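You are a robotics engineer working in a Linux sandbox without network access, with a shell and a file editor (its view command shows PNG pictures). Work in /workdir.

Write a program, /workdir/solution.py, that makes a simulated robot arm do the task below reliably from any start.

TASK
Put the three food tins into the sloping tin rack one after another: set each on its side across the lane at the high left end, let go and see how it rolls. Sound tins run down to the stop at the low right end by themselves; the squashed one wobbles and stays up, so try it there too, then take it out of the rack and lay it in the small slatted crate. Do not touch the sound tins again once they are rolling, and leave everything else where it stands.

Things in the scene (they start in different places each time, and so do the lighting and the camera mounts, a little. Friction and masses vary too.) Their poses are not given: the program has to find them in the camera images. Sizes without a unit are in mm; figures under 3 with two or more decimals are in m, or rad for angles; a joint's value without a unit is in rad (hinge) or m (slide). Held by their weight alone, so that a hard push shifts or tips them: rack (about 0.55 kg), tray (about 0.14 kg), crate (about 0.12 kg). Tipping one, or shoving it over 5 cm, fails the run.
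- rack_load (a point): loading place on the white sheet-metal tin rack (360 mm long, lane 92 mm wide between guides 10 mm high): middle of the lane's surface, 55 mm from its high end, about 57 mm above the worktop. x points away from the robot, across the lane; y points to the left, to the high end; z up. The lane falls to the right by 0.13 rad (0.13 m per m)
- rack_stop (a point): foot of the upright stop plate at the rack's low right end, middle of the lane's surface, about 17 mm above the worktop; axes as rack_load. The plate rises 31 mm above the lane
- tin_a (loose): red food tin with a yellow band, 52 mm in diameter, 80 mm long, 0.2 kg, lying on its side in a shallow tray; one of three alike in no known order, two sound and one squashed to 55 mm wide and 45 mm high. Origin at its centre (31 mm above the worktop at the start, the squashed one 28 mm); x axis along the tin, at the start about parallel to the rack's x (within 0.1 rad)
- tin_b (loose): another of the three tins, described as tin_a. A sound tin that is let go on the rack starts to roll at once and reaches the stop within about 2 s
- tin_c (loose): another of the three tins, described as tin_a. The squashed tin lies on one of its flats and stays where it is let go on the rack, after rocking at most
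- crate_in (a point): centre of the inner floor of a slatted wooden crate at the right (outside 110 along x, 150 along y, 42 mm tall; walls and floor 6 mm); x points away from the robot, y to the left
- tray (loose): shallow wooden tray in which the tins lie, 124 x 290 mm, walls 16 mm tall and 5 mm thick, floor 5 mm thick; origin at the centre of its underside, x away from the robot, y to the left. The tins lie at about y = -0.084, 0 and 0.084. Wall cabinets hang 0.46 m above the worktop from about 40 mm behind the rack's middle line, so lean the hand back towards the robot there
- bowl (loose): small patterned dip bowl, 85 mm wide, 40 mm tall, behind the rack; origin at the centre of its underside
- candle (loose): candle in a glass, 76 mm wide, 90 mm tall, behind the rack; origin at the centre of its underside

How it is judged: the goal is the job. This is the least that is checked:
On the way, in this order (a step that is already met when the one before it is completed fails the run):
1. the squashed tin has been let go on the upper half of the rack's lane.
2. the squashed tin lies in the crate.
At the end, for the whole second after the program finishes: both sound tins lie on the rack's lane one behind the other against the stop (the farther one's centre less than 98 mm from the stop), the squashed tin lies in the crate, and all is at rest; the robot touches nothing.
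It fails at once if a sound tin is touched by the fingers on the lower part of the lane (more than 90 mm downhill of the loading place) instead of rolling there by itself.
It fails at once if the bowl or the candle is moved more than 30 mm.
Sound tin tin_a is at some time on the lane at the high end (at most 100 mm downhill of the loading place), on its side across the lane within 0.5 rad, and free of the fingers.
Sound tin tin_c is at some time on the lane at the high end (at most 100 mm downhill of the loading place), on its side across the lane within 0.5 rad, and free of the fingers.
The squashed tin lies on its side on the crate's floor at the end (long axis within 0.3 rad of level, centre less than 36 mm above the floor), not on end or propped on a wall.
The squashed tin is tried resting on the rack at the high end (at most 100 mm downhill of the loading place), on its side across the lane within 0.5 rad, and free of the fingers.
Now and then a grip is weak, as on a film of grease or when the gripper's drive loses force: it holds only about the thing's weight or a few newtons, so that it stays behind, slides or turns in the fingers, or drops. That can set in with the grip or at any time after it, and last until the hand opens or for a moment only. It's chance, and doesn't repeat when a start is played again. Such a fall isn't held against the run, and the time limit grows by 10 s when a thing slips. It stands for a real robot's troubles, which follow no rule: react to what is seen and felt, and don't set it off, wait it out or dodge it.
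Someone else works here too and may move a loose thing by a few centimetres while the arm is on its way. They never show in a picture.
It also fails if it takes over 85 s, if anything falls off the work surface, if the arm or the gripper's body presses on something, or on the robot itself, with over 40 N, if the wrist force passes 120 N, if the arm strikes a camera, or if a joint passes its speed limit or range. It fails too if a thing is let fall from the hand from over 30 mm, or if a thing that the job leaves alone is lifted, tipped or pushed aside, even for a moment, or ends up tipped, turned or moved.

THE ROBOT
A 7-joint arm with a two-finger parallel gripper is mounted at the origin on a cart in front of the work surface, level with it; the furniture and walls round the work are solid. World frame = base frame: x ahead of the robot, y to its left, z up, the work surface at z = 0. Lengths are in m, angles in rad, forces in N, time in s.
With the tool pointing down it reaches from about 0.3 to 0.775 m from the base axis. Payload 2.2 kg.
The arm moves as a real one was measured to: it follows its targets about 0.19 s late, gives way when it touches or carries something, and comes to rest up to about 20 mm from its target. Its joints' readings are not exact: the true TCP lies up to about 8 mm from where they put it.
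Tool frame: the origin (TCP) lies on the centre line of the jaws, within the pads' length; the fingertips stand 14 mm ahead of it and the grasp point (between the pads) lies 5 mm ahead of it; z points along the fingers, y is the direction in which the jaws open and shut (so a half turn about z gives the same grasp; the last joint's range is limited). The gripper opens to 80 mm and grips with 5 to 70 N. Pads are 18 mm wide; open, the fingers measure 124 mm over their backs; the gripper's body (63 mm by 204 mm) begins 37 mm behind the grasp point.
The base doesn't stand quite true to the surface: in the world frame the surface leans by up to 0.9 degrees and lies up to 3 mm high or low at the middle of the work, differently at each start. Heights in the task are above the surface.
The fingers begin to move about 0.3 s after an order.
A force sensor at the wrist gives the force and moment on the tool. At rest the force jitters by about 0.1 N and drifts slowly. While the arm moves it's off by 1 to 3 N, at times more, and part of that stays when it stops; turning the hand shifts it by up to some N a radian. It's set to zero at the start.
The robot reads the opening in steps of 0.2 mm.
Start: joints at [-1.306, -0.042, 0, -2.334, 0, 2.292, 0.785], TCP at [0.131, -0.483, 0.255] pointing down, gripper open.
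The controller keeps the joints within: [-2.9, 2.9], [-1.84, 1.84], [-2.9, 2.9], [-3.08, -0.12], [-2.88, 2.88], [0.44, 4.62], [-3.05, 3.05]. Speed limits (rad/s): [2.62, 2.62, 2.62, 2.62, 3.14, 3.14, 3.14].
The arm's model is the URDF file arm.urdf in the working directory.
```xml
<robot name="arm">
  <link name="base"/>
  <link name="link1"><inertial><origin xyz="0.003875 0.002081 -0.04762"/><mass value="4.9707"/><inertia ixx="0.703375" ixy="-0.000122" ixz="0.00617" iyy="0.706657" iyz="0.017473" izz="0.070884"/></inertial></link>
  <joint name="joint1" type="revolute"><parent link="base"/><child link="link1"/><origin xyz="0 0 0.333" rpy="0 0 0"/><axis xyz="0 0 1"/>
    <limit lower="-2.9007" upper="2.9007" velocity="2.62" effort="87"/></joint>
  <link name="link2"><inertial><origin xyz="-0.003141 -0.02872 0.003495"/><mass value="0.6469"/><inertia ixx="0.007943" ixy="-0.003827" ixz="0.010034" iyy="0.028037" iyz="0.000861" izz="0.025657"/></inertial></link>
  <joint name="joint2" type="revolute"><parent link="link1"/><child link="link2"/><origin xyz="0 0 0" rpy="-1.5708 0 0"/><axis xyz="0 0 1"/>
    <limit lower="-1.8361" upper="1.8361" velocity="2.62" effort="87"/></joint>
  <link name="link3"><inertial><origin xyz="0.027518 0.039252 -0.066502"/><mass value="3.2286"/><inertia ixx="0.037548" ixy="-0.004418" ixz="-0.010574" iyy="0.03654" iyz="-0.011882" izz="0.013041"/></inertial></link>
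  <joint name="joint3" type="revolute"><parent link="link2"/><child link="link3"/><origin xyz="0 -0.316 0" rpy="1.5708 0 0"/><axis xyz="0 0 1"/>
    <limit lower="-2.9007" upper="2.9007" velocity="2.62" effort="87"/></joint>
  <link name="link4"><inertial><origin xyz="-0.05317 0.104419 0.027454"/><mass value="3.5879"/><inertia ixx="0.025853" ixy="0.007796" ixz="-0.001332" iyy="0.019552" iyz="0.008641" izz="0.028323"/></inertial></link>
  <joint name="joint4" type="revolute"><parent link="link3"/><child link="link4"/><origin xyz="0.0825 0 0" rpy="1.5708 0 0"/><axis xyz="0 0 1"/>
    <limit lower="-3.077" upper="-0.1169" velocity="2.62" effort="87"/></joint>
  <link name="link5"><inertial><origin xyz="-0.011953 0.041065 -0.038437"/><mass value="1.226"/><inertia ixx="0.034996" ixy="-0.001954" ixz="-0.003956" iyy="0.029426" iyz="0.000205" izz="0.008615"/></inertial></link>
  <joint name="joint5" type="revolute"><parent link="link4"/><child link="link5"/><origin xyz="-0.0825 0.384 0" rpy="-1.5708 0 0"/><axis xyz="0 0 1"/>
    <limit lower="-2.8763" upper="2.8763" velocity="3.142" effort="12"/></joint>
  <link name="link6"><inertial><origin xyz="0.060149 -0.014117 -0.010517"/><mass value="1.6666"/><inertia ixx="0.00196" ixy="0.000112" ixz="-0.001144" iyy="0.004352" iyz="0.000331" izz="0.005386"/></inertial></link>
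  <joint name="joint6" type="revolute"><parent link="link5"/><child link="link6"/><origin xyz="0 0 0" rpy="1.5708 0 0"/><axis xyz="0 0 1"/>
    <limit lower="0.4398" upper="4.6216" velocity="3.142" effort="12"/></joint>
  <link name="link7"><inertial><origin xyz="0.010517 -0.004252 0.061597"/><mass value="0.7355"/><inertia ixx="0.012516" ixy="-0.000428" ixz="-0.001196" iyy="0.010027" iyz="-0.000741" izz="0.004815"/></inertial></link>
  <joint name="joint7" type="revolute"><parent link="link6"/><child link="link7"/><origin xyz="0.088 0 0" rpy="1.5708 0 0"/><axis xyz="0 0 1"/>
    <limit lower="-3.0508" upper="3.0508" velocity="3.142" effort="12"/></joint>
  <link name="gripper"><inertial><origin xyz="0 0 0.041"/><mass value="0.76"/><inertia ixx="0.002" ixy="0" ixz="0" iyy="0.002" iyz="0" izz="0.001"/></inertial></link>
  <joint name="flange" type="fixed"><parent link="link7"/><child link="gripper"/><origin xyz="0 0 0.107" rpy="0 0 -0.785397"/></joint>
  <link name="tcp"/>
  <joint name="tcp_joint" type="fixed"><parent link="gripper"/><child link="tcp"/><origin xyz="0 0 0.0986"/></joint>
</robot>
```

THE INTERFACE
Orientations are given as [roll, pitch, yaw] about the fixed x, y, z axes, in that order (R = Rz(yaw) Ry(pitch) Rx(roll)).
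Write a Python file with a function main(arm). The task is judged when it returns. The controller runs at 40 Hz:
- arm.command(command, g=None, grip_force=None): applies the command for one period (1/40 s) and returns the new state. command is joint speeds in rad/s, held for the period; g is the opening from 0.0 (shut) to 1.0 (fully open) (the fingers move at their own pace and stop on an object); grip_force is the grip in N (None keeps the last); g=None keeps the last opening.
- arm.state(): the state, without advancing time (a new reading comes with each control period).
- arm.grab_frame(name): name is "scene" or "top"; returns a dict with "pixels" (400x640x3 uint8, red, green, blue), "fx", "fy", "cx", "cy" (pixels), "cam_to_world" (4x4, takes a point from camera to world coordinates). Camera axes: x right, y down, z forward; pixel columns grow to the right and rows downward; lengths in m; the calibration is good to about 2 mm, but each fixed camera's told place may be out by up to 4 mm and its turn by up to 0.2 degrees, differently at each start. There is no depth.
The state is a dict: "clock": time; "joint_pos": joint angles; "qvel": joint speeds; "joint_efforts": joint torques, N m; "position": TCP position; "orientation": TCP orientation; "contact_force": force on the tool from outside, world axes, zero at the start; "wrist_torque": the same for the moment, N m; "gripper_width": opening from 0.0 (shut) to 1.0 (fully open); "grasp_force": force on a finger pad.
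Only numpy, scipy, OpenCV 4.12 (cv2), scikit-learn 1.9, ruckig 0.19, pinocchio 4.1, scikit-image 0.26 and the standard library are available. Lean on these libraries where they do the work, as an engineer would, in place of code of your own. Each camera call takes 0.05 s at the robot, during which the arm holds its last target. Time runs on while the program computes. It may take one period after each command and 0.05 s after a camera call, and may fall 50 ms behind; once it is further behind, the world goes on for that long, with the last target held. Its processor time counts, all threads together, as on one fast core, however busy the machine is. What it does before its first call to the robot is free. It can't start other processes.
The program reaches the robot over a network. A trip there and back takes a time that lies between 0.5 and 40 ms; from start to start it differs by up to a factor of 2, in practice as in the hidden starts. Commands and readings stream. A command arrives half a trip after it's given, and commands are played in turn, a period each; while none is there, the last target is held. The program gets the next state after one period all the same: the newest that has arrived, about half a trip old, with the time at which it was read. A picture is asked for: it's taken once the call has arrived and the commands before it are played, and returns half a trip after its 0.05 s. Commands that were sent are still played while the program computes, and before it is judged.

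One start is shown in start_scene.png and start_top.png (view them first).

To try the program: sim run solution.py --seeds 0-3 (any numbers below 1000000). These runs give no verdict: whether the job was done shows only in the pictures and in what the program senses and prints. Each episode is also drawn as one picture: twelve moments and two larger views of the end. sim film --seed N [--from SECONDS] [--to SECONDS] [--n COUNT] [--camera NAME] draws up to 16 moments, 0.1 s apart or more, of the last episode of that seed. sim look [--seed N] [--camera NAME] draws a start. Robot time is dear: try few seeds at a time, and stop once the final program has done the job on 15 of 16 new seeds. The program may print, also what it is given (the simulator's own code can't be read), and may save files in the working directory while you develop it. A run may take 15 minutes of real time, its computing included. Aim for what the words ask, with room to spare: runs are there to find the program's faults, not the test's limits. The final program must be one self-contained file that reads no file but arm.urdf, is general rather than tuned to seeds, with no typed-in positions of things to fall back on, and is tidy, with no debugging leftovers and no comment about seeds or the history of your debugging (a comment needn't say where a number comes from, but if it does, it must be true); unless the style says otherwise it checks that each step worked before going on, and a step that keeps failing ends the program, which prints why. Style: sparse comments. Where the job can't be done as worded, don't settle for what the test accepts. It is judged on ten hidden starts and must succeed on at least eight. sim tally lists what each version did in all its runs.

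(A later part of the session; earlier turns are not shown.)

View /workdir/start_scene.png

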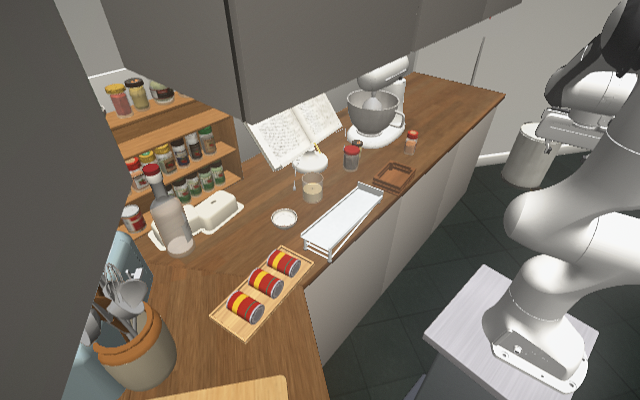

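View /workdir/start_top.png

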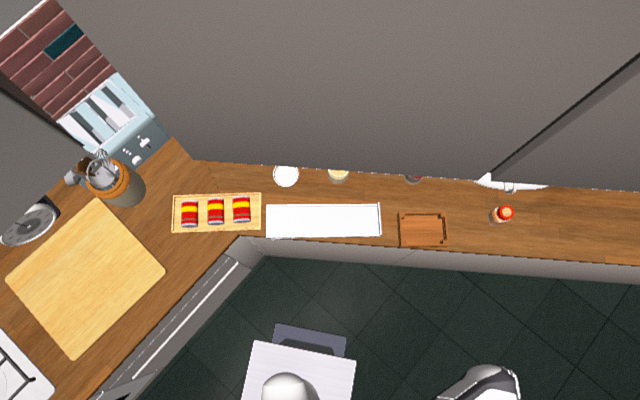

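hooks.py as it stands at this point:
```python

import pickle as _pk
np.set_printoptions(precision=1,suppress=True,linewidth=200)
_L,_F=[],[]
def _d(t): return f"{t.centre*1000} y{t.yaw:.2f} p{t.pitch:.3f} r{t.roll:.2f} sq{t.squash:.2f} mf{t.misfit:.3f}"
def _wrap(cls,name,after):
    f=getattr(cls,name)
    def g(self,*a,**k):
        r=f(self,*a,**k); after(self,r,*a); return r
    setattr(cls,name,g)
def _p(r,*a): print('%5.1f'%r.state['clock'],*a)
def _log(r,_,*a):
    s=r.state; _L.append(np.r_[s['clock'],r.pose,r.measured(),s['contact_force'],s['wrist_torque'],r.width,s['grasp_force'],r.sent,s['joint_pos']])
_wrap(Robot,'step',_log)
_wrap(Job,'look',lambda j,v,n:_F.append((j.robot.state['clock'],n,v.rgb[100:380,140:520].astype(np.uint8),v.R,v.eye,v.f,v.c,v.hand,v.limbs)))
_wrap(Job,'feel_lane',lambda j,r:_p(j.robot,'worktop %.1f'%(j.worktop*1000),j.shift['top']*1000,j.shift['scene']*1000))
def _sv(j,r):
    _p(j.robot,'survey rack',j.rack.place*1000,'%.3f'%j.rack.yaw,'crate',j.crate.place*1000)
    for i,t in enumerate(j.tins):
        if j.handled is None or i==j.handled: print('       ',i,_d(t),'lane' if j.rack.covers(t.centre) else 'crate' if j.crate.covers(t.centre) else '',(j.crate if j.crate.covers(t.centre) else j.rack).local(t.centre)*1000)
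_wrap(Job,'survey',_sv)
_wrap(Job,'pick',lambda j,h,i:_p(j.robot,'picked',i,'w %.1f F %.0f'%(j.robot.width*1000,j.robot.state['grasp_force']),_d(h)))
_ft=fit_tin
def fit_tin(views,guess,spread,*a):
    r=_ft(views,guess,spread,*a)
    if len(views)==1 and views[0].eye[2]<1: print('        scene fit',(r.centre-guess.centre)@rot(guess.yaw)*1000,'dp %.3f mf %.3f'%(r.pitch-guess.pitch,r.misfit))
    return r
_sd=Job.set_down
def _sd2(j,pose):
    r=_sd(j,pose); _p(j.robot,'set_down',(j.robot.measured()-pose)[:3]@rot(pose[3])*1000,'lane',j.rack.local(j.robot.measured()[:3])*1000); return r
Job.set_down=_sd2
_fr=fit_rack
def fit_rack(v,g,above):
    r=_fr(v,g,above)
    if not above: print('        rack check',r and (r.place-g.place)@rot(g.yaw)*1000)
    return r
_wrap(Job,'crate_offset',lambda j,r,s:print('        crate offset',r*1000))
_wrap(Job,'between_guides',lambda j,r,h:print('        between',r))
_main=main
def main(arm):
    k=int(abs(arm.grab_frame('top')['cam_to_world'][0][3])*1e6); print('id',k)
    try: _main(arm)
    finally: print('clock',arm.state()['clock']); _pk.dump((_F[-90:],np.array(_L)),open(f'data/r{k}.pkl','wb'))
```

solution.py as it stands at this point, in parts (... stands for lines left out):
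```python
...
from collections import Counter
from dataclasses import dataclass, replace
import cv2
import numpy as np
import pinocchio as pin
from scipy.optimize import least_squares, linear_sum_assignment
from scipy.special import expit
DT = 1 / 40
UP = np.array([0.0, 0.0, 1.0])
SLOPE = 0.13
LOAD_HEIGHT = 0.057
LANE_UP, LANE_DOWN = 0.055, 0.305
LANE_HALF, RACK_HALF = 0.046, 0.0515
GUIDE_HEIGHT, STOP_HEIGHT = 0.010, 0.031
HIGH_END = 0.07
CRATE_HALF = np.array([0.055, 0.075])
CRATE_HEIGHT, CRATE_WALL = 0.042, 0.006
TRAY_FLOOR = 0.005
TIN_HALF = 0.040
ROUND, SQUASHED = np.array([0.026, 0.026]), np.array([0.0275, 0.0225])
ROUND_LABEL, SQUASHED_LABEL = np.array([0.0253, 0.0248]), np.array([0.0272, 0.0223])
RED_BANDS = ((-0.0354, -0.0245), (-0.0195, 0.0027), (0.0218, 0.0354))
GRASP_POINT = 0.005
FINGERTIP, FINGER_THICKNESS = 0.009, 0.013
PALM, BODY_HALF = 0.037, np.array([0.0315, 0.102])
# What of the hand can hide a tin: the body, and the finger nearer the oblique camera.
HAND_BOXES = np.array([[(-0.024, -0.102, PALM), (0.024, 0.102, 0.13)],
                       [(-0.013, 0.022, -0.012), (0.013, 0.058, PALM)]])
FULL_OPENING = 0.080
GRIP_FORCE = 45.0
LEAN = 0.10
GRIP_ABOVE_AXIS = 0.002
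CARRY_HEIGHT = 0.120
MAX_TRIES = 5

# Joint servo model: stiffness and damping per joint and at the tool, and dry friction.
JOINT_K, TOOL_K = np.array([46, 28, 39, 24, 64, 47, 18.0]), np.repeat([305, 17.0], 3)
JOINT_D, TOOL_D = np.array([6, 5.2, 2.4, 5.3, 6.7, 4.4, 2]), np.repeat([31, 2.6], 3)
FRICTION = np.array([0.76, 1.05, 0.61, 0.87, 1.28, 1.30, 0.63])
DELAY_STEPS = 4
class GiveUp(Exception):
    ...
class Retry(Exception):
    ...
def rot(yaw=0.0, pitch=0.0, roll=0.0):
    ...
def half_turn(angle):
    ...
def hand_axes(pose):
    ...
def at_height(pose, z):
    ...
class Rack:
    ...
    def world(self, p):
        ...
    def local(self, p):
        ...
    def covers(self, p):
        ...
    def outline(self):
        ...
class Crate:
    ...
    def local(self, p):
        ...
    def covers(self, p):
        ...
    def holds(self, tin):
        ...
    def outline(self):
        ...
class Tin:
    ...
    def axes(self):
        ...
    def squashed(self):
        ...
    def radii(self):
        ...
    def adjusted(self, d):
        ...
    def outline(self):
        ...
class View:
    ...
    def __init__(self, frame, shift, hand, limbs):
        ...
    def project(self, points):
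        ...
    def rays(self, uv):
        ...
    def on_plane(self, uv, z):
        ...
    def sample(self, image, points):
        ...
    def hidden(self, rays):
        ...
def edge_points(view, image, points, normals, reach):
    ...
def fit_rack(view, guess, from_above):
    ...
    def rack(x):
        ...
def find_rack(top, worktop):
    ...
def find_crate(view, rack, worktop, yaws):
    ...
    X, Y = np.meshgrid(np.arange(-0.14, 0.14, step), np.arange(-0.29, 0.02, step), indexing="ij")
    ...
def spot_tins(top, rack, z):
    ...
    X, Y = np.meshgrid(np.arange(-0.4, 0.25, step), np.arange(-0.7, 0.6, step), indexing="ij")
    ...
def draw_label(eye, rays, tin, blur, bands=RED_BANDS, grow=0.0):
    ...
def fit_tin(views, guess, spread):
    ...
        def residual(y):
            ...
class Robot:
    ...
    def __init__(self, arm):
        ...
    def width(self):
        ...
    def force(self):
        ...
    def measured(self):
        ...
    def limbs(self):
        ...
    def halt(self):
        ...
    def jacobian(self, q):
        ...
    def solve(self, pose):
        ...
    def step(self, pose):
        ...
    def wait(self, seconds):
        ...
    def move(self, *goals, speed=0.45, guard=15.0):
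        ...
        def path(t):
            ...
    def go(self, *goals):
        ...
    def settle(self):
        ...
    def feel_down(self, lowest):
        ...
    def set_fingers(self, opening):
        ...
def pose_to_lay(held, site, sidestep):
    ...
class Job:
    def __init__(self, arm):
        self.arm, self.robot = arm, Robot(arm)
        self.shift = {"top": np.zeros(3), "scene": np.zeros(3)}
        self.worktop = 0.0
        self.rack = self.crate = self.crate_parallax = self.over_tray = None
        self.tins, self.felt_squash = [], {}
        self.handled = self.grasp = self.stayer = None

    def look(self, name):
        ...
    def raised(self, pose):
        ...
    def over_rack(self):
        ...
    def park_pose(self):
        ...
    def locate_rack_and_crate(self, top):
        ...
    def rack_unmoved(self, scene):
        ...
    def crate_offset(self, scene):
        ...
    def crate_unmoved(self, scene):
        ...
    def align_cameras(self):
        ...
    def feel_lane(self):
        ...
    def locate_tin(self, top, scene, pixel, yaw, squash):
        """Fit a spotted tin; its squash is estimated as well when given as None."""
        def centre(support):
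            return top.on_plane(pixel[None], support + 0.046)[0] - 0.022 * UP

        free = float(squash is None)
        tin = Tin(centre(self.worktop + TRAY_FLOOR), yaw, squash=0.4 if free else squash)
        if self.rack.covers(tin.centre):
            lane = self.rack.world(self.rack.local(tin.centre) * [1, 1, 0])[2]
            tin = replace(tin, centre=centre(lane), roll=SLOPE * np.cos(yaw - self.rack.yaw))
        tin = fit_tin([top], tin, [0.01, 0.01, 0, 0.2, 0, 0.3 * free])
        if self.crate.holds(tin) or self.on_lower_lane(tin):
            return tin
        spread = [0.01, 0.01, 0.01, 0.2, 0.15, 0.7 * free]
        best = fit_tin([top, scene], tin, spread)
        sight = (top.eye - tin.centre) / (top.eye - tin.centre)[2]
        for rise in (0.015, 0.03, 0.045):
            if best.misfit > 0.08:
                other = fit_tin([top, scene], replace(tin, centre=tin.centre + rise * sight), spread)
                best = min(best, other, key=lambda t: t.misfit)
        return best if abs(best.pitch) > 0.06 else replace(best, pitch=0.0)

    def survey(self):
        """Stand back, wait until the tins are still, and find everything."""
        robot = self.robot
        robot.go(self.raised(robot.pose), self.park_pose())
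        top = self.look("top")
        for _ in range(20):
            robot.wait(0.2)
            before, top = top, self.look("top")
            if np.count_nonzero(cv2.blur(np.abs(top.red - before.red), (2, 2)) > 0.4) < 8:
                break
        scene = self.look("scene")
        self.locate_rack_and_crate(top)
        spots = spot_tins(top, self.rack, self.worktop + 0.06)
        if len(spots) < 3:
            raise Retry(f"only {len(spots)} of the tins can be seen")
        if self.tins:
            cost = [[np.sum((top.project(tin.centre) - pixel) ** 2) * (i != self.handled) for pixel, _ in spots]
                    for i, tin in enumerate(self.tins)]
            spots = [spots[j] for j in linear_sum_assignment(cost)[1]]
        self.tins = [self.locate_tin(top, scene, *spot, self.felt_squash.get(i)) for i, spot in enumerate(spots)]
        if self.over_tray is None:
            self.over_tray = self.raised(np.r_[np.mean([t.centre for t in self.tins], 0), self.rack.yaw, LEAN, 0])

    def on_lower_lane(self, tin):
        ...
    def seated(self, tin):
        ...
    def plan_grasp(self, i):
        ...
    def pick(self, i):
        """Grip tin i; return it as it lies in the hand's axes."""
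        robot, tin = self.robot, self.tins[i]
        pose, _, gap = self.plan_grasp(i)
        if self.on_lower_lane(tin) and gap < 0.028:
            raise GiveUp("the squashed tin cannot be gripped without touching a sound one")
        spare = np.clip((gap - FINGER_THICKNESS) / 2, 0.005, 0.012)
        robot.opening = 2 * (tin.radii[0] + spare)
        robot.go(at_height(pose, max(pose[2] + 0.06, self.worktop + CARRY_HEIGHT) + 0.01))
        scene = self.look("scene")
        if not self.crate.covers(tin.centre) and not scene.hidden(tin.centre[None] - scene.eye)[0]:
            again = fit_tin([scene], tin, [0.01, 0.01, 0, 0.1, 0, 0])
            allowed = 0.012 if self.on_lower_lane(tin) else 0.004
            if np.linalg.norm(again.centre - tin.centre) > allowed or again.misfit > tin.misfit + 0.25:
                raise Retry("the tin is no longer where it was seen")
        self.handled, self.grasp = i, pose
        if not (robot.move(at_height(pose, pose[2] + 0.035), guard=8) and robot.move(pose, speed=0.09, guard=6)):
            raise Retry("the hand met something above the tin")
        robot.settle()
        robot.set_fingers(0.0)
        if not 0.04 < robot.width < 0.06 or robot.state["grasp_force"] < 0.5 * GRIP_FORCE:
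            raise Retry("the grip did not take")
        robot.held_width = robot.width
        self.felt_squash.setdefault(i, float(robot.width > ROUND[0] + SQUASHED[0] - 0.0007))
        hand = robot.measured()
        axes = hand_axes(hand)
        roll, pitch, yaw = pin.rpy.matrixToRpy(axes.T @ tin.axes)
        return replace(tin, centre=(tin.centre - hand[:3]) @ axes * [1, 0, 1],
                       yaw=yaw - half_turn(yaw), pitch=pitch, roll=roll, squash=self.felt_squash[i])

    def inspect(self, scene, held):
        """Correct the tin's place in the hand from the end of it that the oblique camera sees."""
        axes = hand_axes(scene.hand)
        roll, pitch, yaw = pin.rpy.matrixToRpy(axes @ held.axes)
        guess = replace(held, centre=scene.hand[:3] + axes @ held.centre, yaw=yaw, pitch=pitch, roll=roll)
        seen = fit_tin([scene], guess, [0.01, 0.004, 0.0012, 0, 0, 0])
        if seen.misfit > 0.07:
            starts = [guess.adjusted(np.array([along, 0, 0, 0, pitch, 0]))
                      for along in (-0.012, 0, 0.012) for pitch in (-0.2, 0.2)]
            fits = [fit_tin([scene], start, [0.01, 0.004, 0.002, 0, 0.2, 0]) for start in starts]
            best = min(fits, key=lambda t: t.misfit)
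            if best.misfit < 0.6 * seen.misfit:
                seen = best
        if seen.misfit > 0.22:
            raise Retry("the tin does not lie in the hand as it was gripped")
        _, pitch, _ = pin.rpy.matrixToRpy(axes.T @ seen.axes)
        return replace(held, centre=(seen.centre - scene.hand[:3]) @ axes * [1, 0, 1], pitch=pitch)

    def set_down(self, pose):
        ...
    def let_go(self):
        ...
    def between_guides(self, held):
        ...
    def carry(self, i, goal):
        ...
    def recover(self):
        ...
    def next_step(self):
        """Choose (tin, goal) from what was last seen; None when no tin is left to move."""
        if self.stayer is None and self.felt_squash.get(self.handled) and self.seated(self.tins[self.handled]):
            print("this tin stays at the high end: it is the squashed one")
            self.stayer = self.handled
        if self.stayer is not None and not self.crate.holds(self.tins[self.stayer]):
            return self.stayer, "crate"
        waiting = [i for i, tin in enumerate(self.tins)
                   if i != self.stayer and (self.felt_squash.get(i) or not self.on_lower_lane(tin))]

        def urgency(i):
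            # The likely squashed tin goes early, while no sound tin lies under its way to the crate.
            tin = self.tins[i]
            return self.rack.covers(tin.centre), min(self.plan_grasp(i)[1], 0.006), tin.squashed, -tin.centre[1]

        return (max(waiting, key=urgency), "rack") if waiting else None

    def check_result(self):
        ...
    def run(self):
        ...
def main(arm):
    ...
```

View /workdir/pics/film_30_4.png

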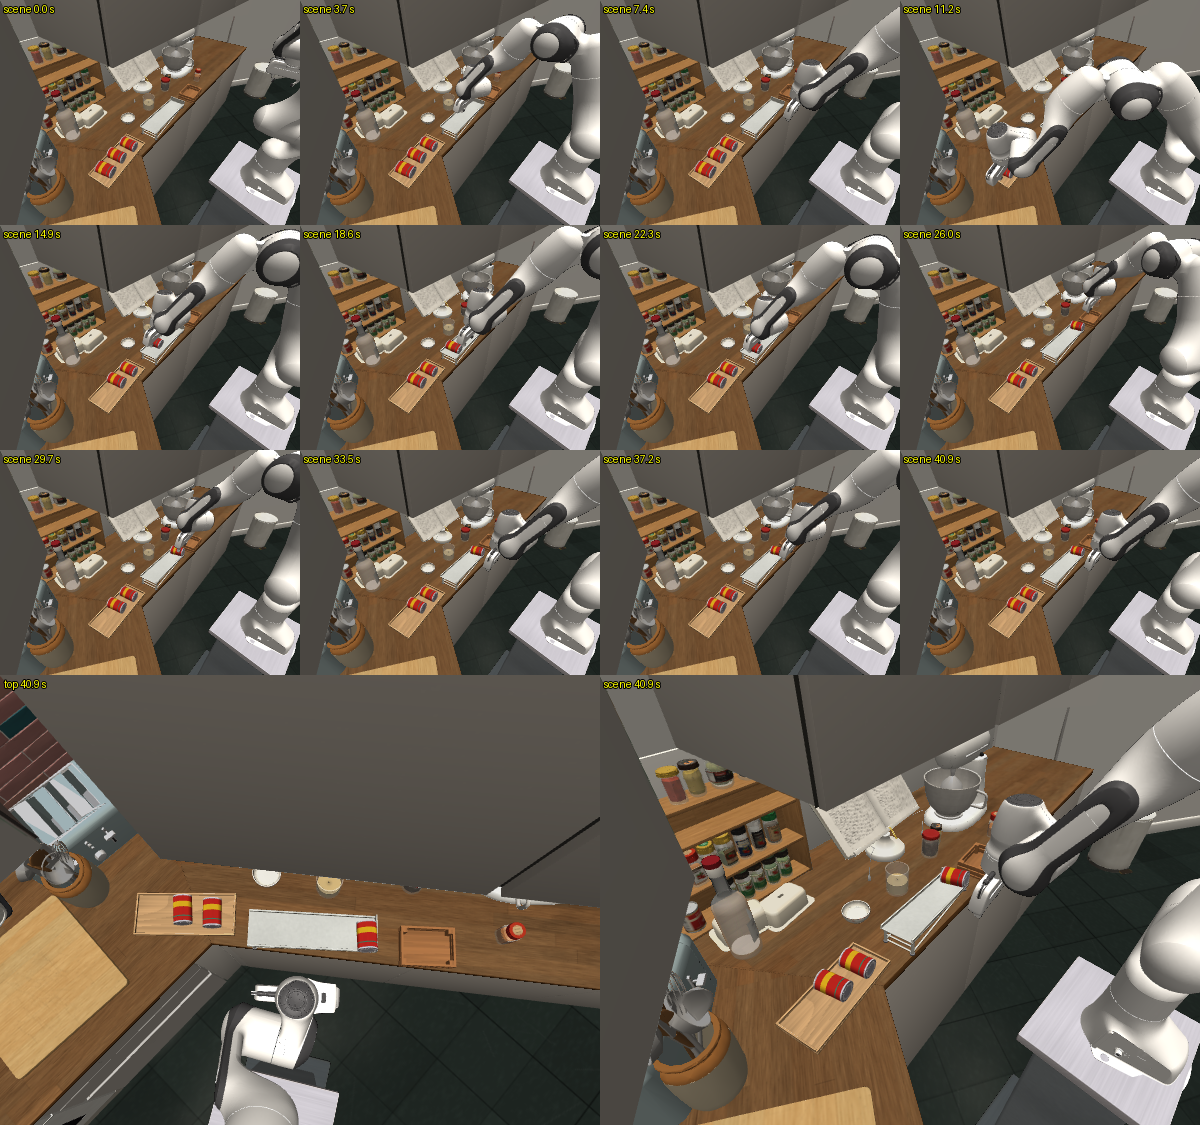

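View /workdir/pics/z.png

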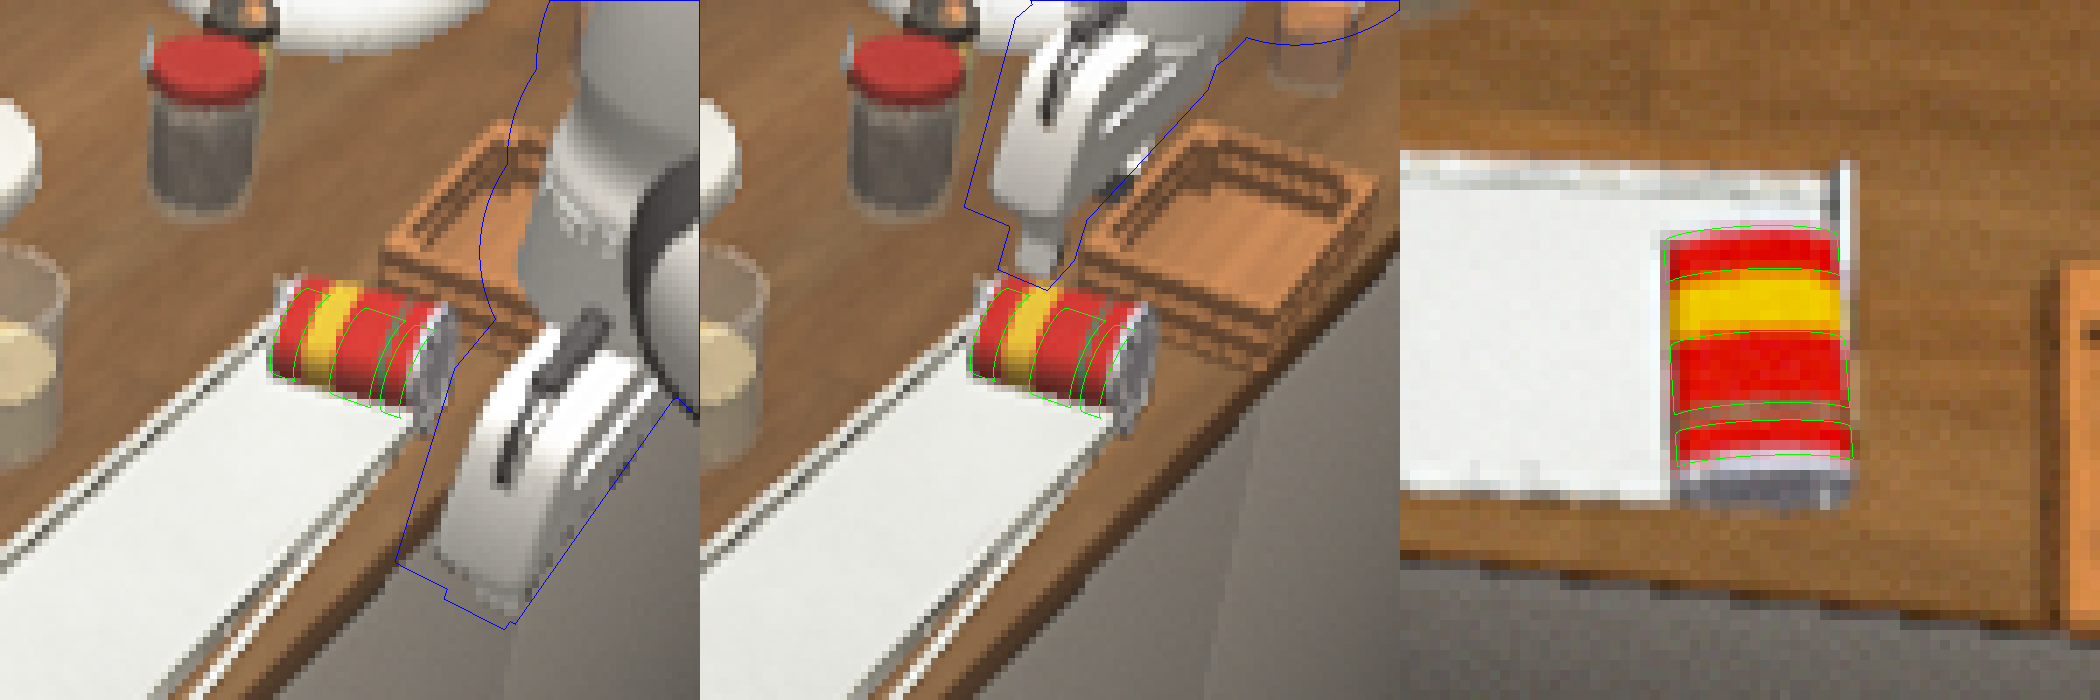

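```bash
cd /workdir; python3 - <<'E'
s=open('solution.py').read()
def R(a,b):
    global s
    assert s.count(a)==1,(a,s.count(a)); s=s.replace(a,b)
def B(a,b,new):
    global s
    i=s.index(a); j=s.index(b,i); s=s[:i]+new+s[j:]
R('''        self.tins, self.felt_squash = [], {}
        self.handled = self.grasp = self.stayer = None
''','''        self.tins = []
        self.handled = self.grasp = None
        self.wide = None  # the tin that felt squashed between the fingers
        self.stayer = None  # the tin that stayed at the high end
''')
R("if self.crate.holds(tin) or self.on_lower_lane(tin):","if self.crate.holds(tin) or (self.on_lower_lane(tin) and not squash):")
R('''        self.tins = [self.locate_tin(top, scene, *spot, self.felt_squash.get(i)) for i, spot in enumerate(spots)]
''','''        self.tins = [self.locate_tin(top, scene, *spot, None if self.wide is None else float(i == self.wide))
                     for i, spot in enumerate(spots)]
''')
R('''        if self.on_lower_lane(tin) and gap < 0.028:
            raise GiveUp("the squashed tin cannot be gripped without touching a sound one")
''','''        if self.on_lower_lane(tin):
            to_stop = self.rack.local(tin.centre)[1] + LANE_DOWN - tin.radii[0]
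            if min(gap, to_stop) < FINGER_THICKNESS + 0.012:
                raise GiveUp("the squashed tin has tumbled down the lane to where no finger fits behind it")
            gap = min(gap, to_stop)
''')
R('''            allowed = 0.012 if self.on_lower_lane(tin) else 0.004
            if np.linalg.norm(again.centre - tin.centre) > allowed or''','''            if np.linalg.norm(again.centre - tin.centre) > 0.005 or''')
R("if not 0.04 < robot.width < 0.06 or","if not 0.048 < robot.width < 0.0558 or")
R('''        self.felt_squash.setdefault(i, float(robot.width > ROUND[0] + SQUASHED[0] - 0.0007))
''','''        if robot.width > SQUASHED_GRIP:
            self.wide = i
        elif self.wide == i:
            self.wide = None
''')
R("squash=self.felt_squash[i])","squash=float(i == self.wide))")
R("GRIP_FORCE = 45.0\n","GRIP_FORCE = 45.0\nSQUASHED_GRIP = 0.0528\n")
B("        if self.stayer is None and self.felt_squash","        def urgency",'''        if self.stayer is None and self.wide is not None and self.seated(self.tins[self.wide]):
            print("this tin stays at the high end: it is the squashed one")
            self.stayer = self.wide
        if self.stayer is not None and not self.crate.holds(self.tins[self.stayer]):
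            return self.stayer, "crate"
        waiting = [i for i, tin in enumerate(self.tins)
                   if i != self.stayer and (i == self.wide or not self.on_lower_lane(tin))]

''')
B("        seen = fit_tin([scene], guess, [0.01, 0.004, 0.0012","        if seen.misfit > 0.22",'''        spread = [0.01, 0.004, 0.0015, 0, 0.1, 0]
        seen = fit_tin([scene], guess, spread)
        if abs(seen.pitch - guess.pitch) < 0.05:
            seen = fit_tin([scene], guess, [0.01, 0.004, 0.0012, 0, 0, 0])
        if seen.misfit > 0.08:
            fits = [fit_tin([scene], guess.adjusted(np.array([along, 0, 0, 0, pitch, 0])), spread)
                    for along in (-0.012, 0, 0.012) for pitch in (-0.2, 0, 0.2)]
            best = min(fits, key=lambda t: t.misfit)
            if best.misfit < 0.6 * seen.misfit:
                seen = best
''')
open('solution.py','w').write(s)
E
rm data/r*.pkl; sed -i "s/{317296.*}\[k\]/{317296:[(1,.36)],301626:[(1,.44)],278680:[(3,.2),(5,.25)]}[k]/" inject.py
cat solution.py hooks.py inject.py > dev.py; sim run dev.py --seeds 4,5,6 > last.txt; grep -v -e 'rack check' -e 'crate offset' -e printed -e 'survey rack' -e 'scene fit' last.txt | sed 's/peaks (.*limit)//'
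```

```text
seed 4: ran (19.89 s, 0.55 s of it while the program computed)
  : {'wrist_N': 5.47, 'joint_speed': 0.5}
    id 317296
      5.3 worktop 6.9 [ 1.5 -4.   6.9] [-1.5  4.   6.9]
            0 [540.5 298.7  36.5] y0.26 p0.000 r0.00 sq-0.19 mf0.023  [ 46.2 158.4 -48.4]
            1 [530.5 384.2  35.3] y0.31 p0.000 r0.00 sq-0.18 mf0.023  [ 53.2 243.2 -60.7]
            2 [507.5 465.8  31.8] y0.36 p0.000 r0.00 sq0.92 mf0.023  [ 46.7 326.6 -75.2]
     11.8 picked 2 w 54.4 F 45 [-0.9 -0.  -2.5] y0.00 p0.101 r0.04 sq1.00 mf0.023
    INJECT 12.95 [0.5 0.4 0.1]
    trying again: the tin slipped out of the fingers
    trying again: only 2 of the tins can be seen
    trying again: only 2 of the tins can be seen
    trying again: only 2 of the tins can be seen
    trying again: only 2 of the tins can be seen
    trying again: only 2 of the tins can be seen
    stopped: only 2 of the tins can be seen
    clock 18.5417
seed 5: ran (59.43 s, 0.75 s of it while the program computed)
  : {'wrist_N': 5.84, 'joint_speed': 0.5}
    id 278680
      5.6 worktop 1.7 [ 1.  -1.2  1.7] [-1.   1.2  1.7]
            0 [531.1 308.   30.1] y0.23 p0.000 r0.00 sq0.66 mf0.036  [ 39.4 156.1 -49.2]
            1 [513.9 386.6  33.5] y0.23 p0.000 r0.00 sq-0.29 mf0.031  [ 39.1 236.3 -56.3]
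            2 [499.6 467.9  33.6] y0.40 p0.000 r0.00 sq-0.16 mf0.031  [ 42.1 318.1 -66.9]
     11.7 picked 1 w 51.0 F 45 [-1.4 -0.  -2.7] y-0.00 p0.103 r-0.00 sq0.00 mf0.031
     16.4 set_down [ 1.1 -0.1 -2.8] lane [ 1.3 -0.5 25.5]
            1 [ 585.4 -133.6   46.9] y0.21 p0.000 r0.13 sq-0.21 mf0.048 lane [   0.5 -275.2   24. ]
     23.1 picked 0 w 54.4 F 45 [-0.5 -0.  -2.3] y-0.00 p0.100 r-0.00 sq1.00 mf0.036
     27.6 set_down [ 1.1 -0.3 -1.6] lane [ 0.6 -0.5 22.9]
            0 [527.7 132.5  81.3] y0.21 p0.000 r0.13 sq1.00 mf0.039 lane [-0.5 -0.8 22.9]
    this tin stays at the high end: it is the squashed one
     33.7 picked 0 w 54.6 F 45 [-1.4 -0.  -2.9] y0.00 p0.102 r-0.00 sq1.00 mf0.039
    INJECT 34.0167 [0.5 0.1 0.1]
    trying again: the tin slipped out of the fingers
            0 [520.9 134.9  83. ] y0.20 p0.000 r0.13 sq1.00 mf0.037 lane [-6.5  3.2 24. ]
     40.1 picked 0 w 54.4 F 45 [-1.3 -0.  -2.9] y0.00 p0.102 r-0.00 sq1.00 mf0.037
     46.3 set_down [ 0.6 -0.5 -3.4] lane [ -43.9 -453.3   30.4]
            0 [ 576.6 -313.1   30.7] y0.16 p0.000 r0.00 sq1.00 mf0.047 crate [-1.   3.1 23. ]
     54.5 picked 2 w 51.0 F 45 [-1.5 -0.  -3. ] y0.00 p0.103 r-0.00 sq0.00 mf0.032
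    INJECT 55.8417 [0.5 0.2 0.1]
    trying again: the tin slipped out of the fingers
            2 [570.2 -89.6  53.3] y0.20 p0.000 r0.13 sq0.00 mf0.078 lane [  -5.1 -225.7   24.1]
    done: two tins at the stop, the squashed one in the crate
    clock 58.1333
seed 6: ran (70.68 s, 0.85 s of it while the program computed)
  : {'wrist_N': 6.17, 'joint_speed': 0.6}
    id 301626
      5.3 worktop 6.0 [ 3.7 -1.2  6. ] [-3.7  1.2  6. ]
            0 [536.9 290.9  37.3] y0.41 p0.000 r0.00 sq-0.35 mf0.036  [ 47.1 159.1 -46.7]
            1 [518.2 367.   37.6] y0.35 p0.000 r0.00 sq-0.30 mf0.036  [ 45.5 236.8 -56.6]
            2 [506.2 451.   35.5] y0.34 p0.000 r0.00 sq0.91 mf0.042  [ 52.3 320.4 -69.6]
     11.8 picked 2 w 54.6 F 45 [-1.1 -0.  -2.7] y-0.00 p0.102 r0.02 sq1.00 mf0.042
    INJECT 12.55 [0.5 0.4 0.1]
    trying again: the tin slipped out of the fingers
            2 [497.6 486.6  42.6] y0.23 p0.000 r0.00 sq1.00 mf0.053  [ 51.7 357.7 -67.3]
     20.0 picked 2 w 51.0 F 45 [-1.  -0.  -2.9] y0.00 p0.102 r-0.00 sq0.00 mf0.053
     24.6 set_down [ 0.9 -0.1  4.7] lane [ 1.1  0.5 34.5]
            between True
            2 [ 587.4 -156.4   51.1] y0.22 p0.000 r0.13 sq-0.01 mf0.021 lane [  -2.7 -276.2   24.1]
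     31.4 picked 1 w 54.4 F 45 [-0.8 -0.  -3.3] y0.00 p0.109 r-0.00 sq1.00 mf0.037
     35.8 set_down [ 1.  -0.4  1.4] lane [ 1.1 -0.2 27.2]
            1 [530.  109.2  86.7] y0.23 p0.000 r0.13 sq1.00 mf0.026 lane [ 0.5 -2.2 24.2]
    this tin stays at the high end: it is the squashed one
     41.9 picked 1 w 54.4 F 45 [-1.3 -0.  -2.9] y0.00 p0.102 r-0.00 sq1.00 mf0.026
     47.9 set_down [ 0.3 -0.6  1.1] lane [ -29.4 -421.4   30.6]
            1 [ 594.9 -301.9   35. ] y0.22 p0.000 r0.00 sq1.00 mf0.025 crate [ 2.3  0.7 23. ]
     55.3 picked 0 w 51.2 F 45 [-0.6  0.  -2.2] y0.00 p0.100 r0.14 sq0.00 mf0.036
    trying again: the tin slipped out of the fingers
            0 [554.8 258.2  38.8] y0.19 p0.000 r0.00 sq0.00 mf0.036  [ 57.8 130.1 -41.4]
     62.1 picked 0 w 51.2 F 45 [-0.6  0.  -2.2] y0.00 p0.100 r0.14 sq0.00 mf0.036
     66.8 set_down [ 1.  -0.2  1.3] lane [ 1.6  0.3 29.4]
            0 [ 582.5 -110.    57.2] y0.22 p0.000 r0.13 sq0.00 mf0.055 lane [   2.1 -225.1   23.6]
    done: two tins at the stop, the squashed one in the crate
    clock 69.3833
seed 4 drawn, picture: /workdir/pics/film_33_4.png
seed 5 drawn, picture: /workdir/pics/film_33_5.png
seed 6 drawn, picture: /workdir/pics/film_33_6.png
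3 run
```

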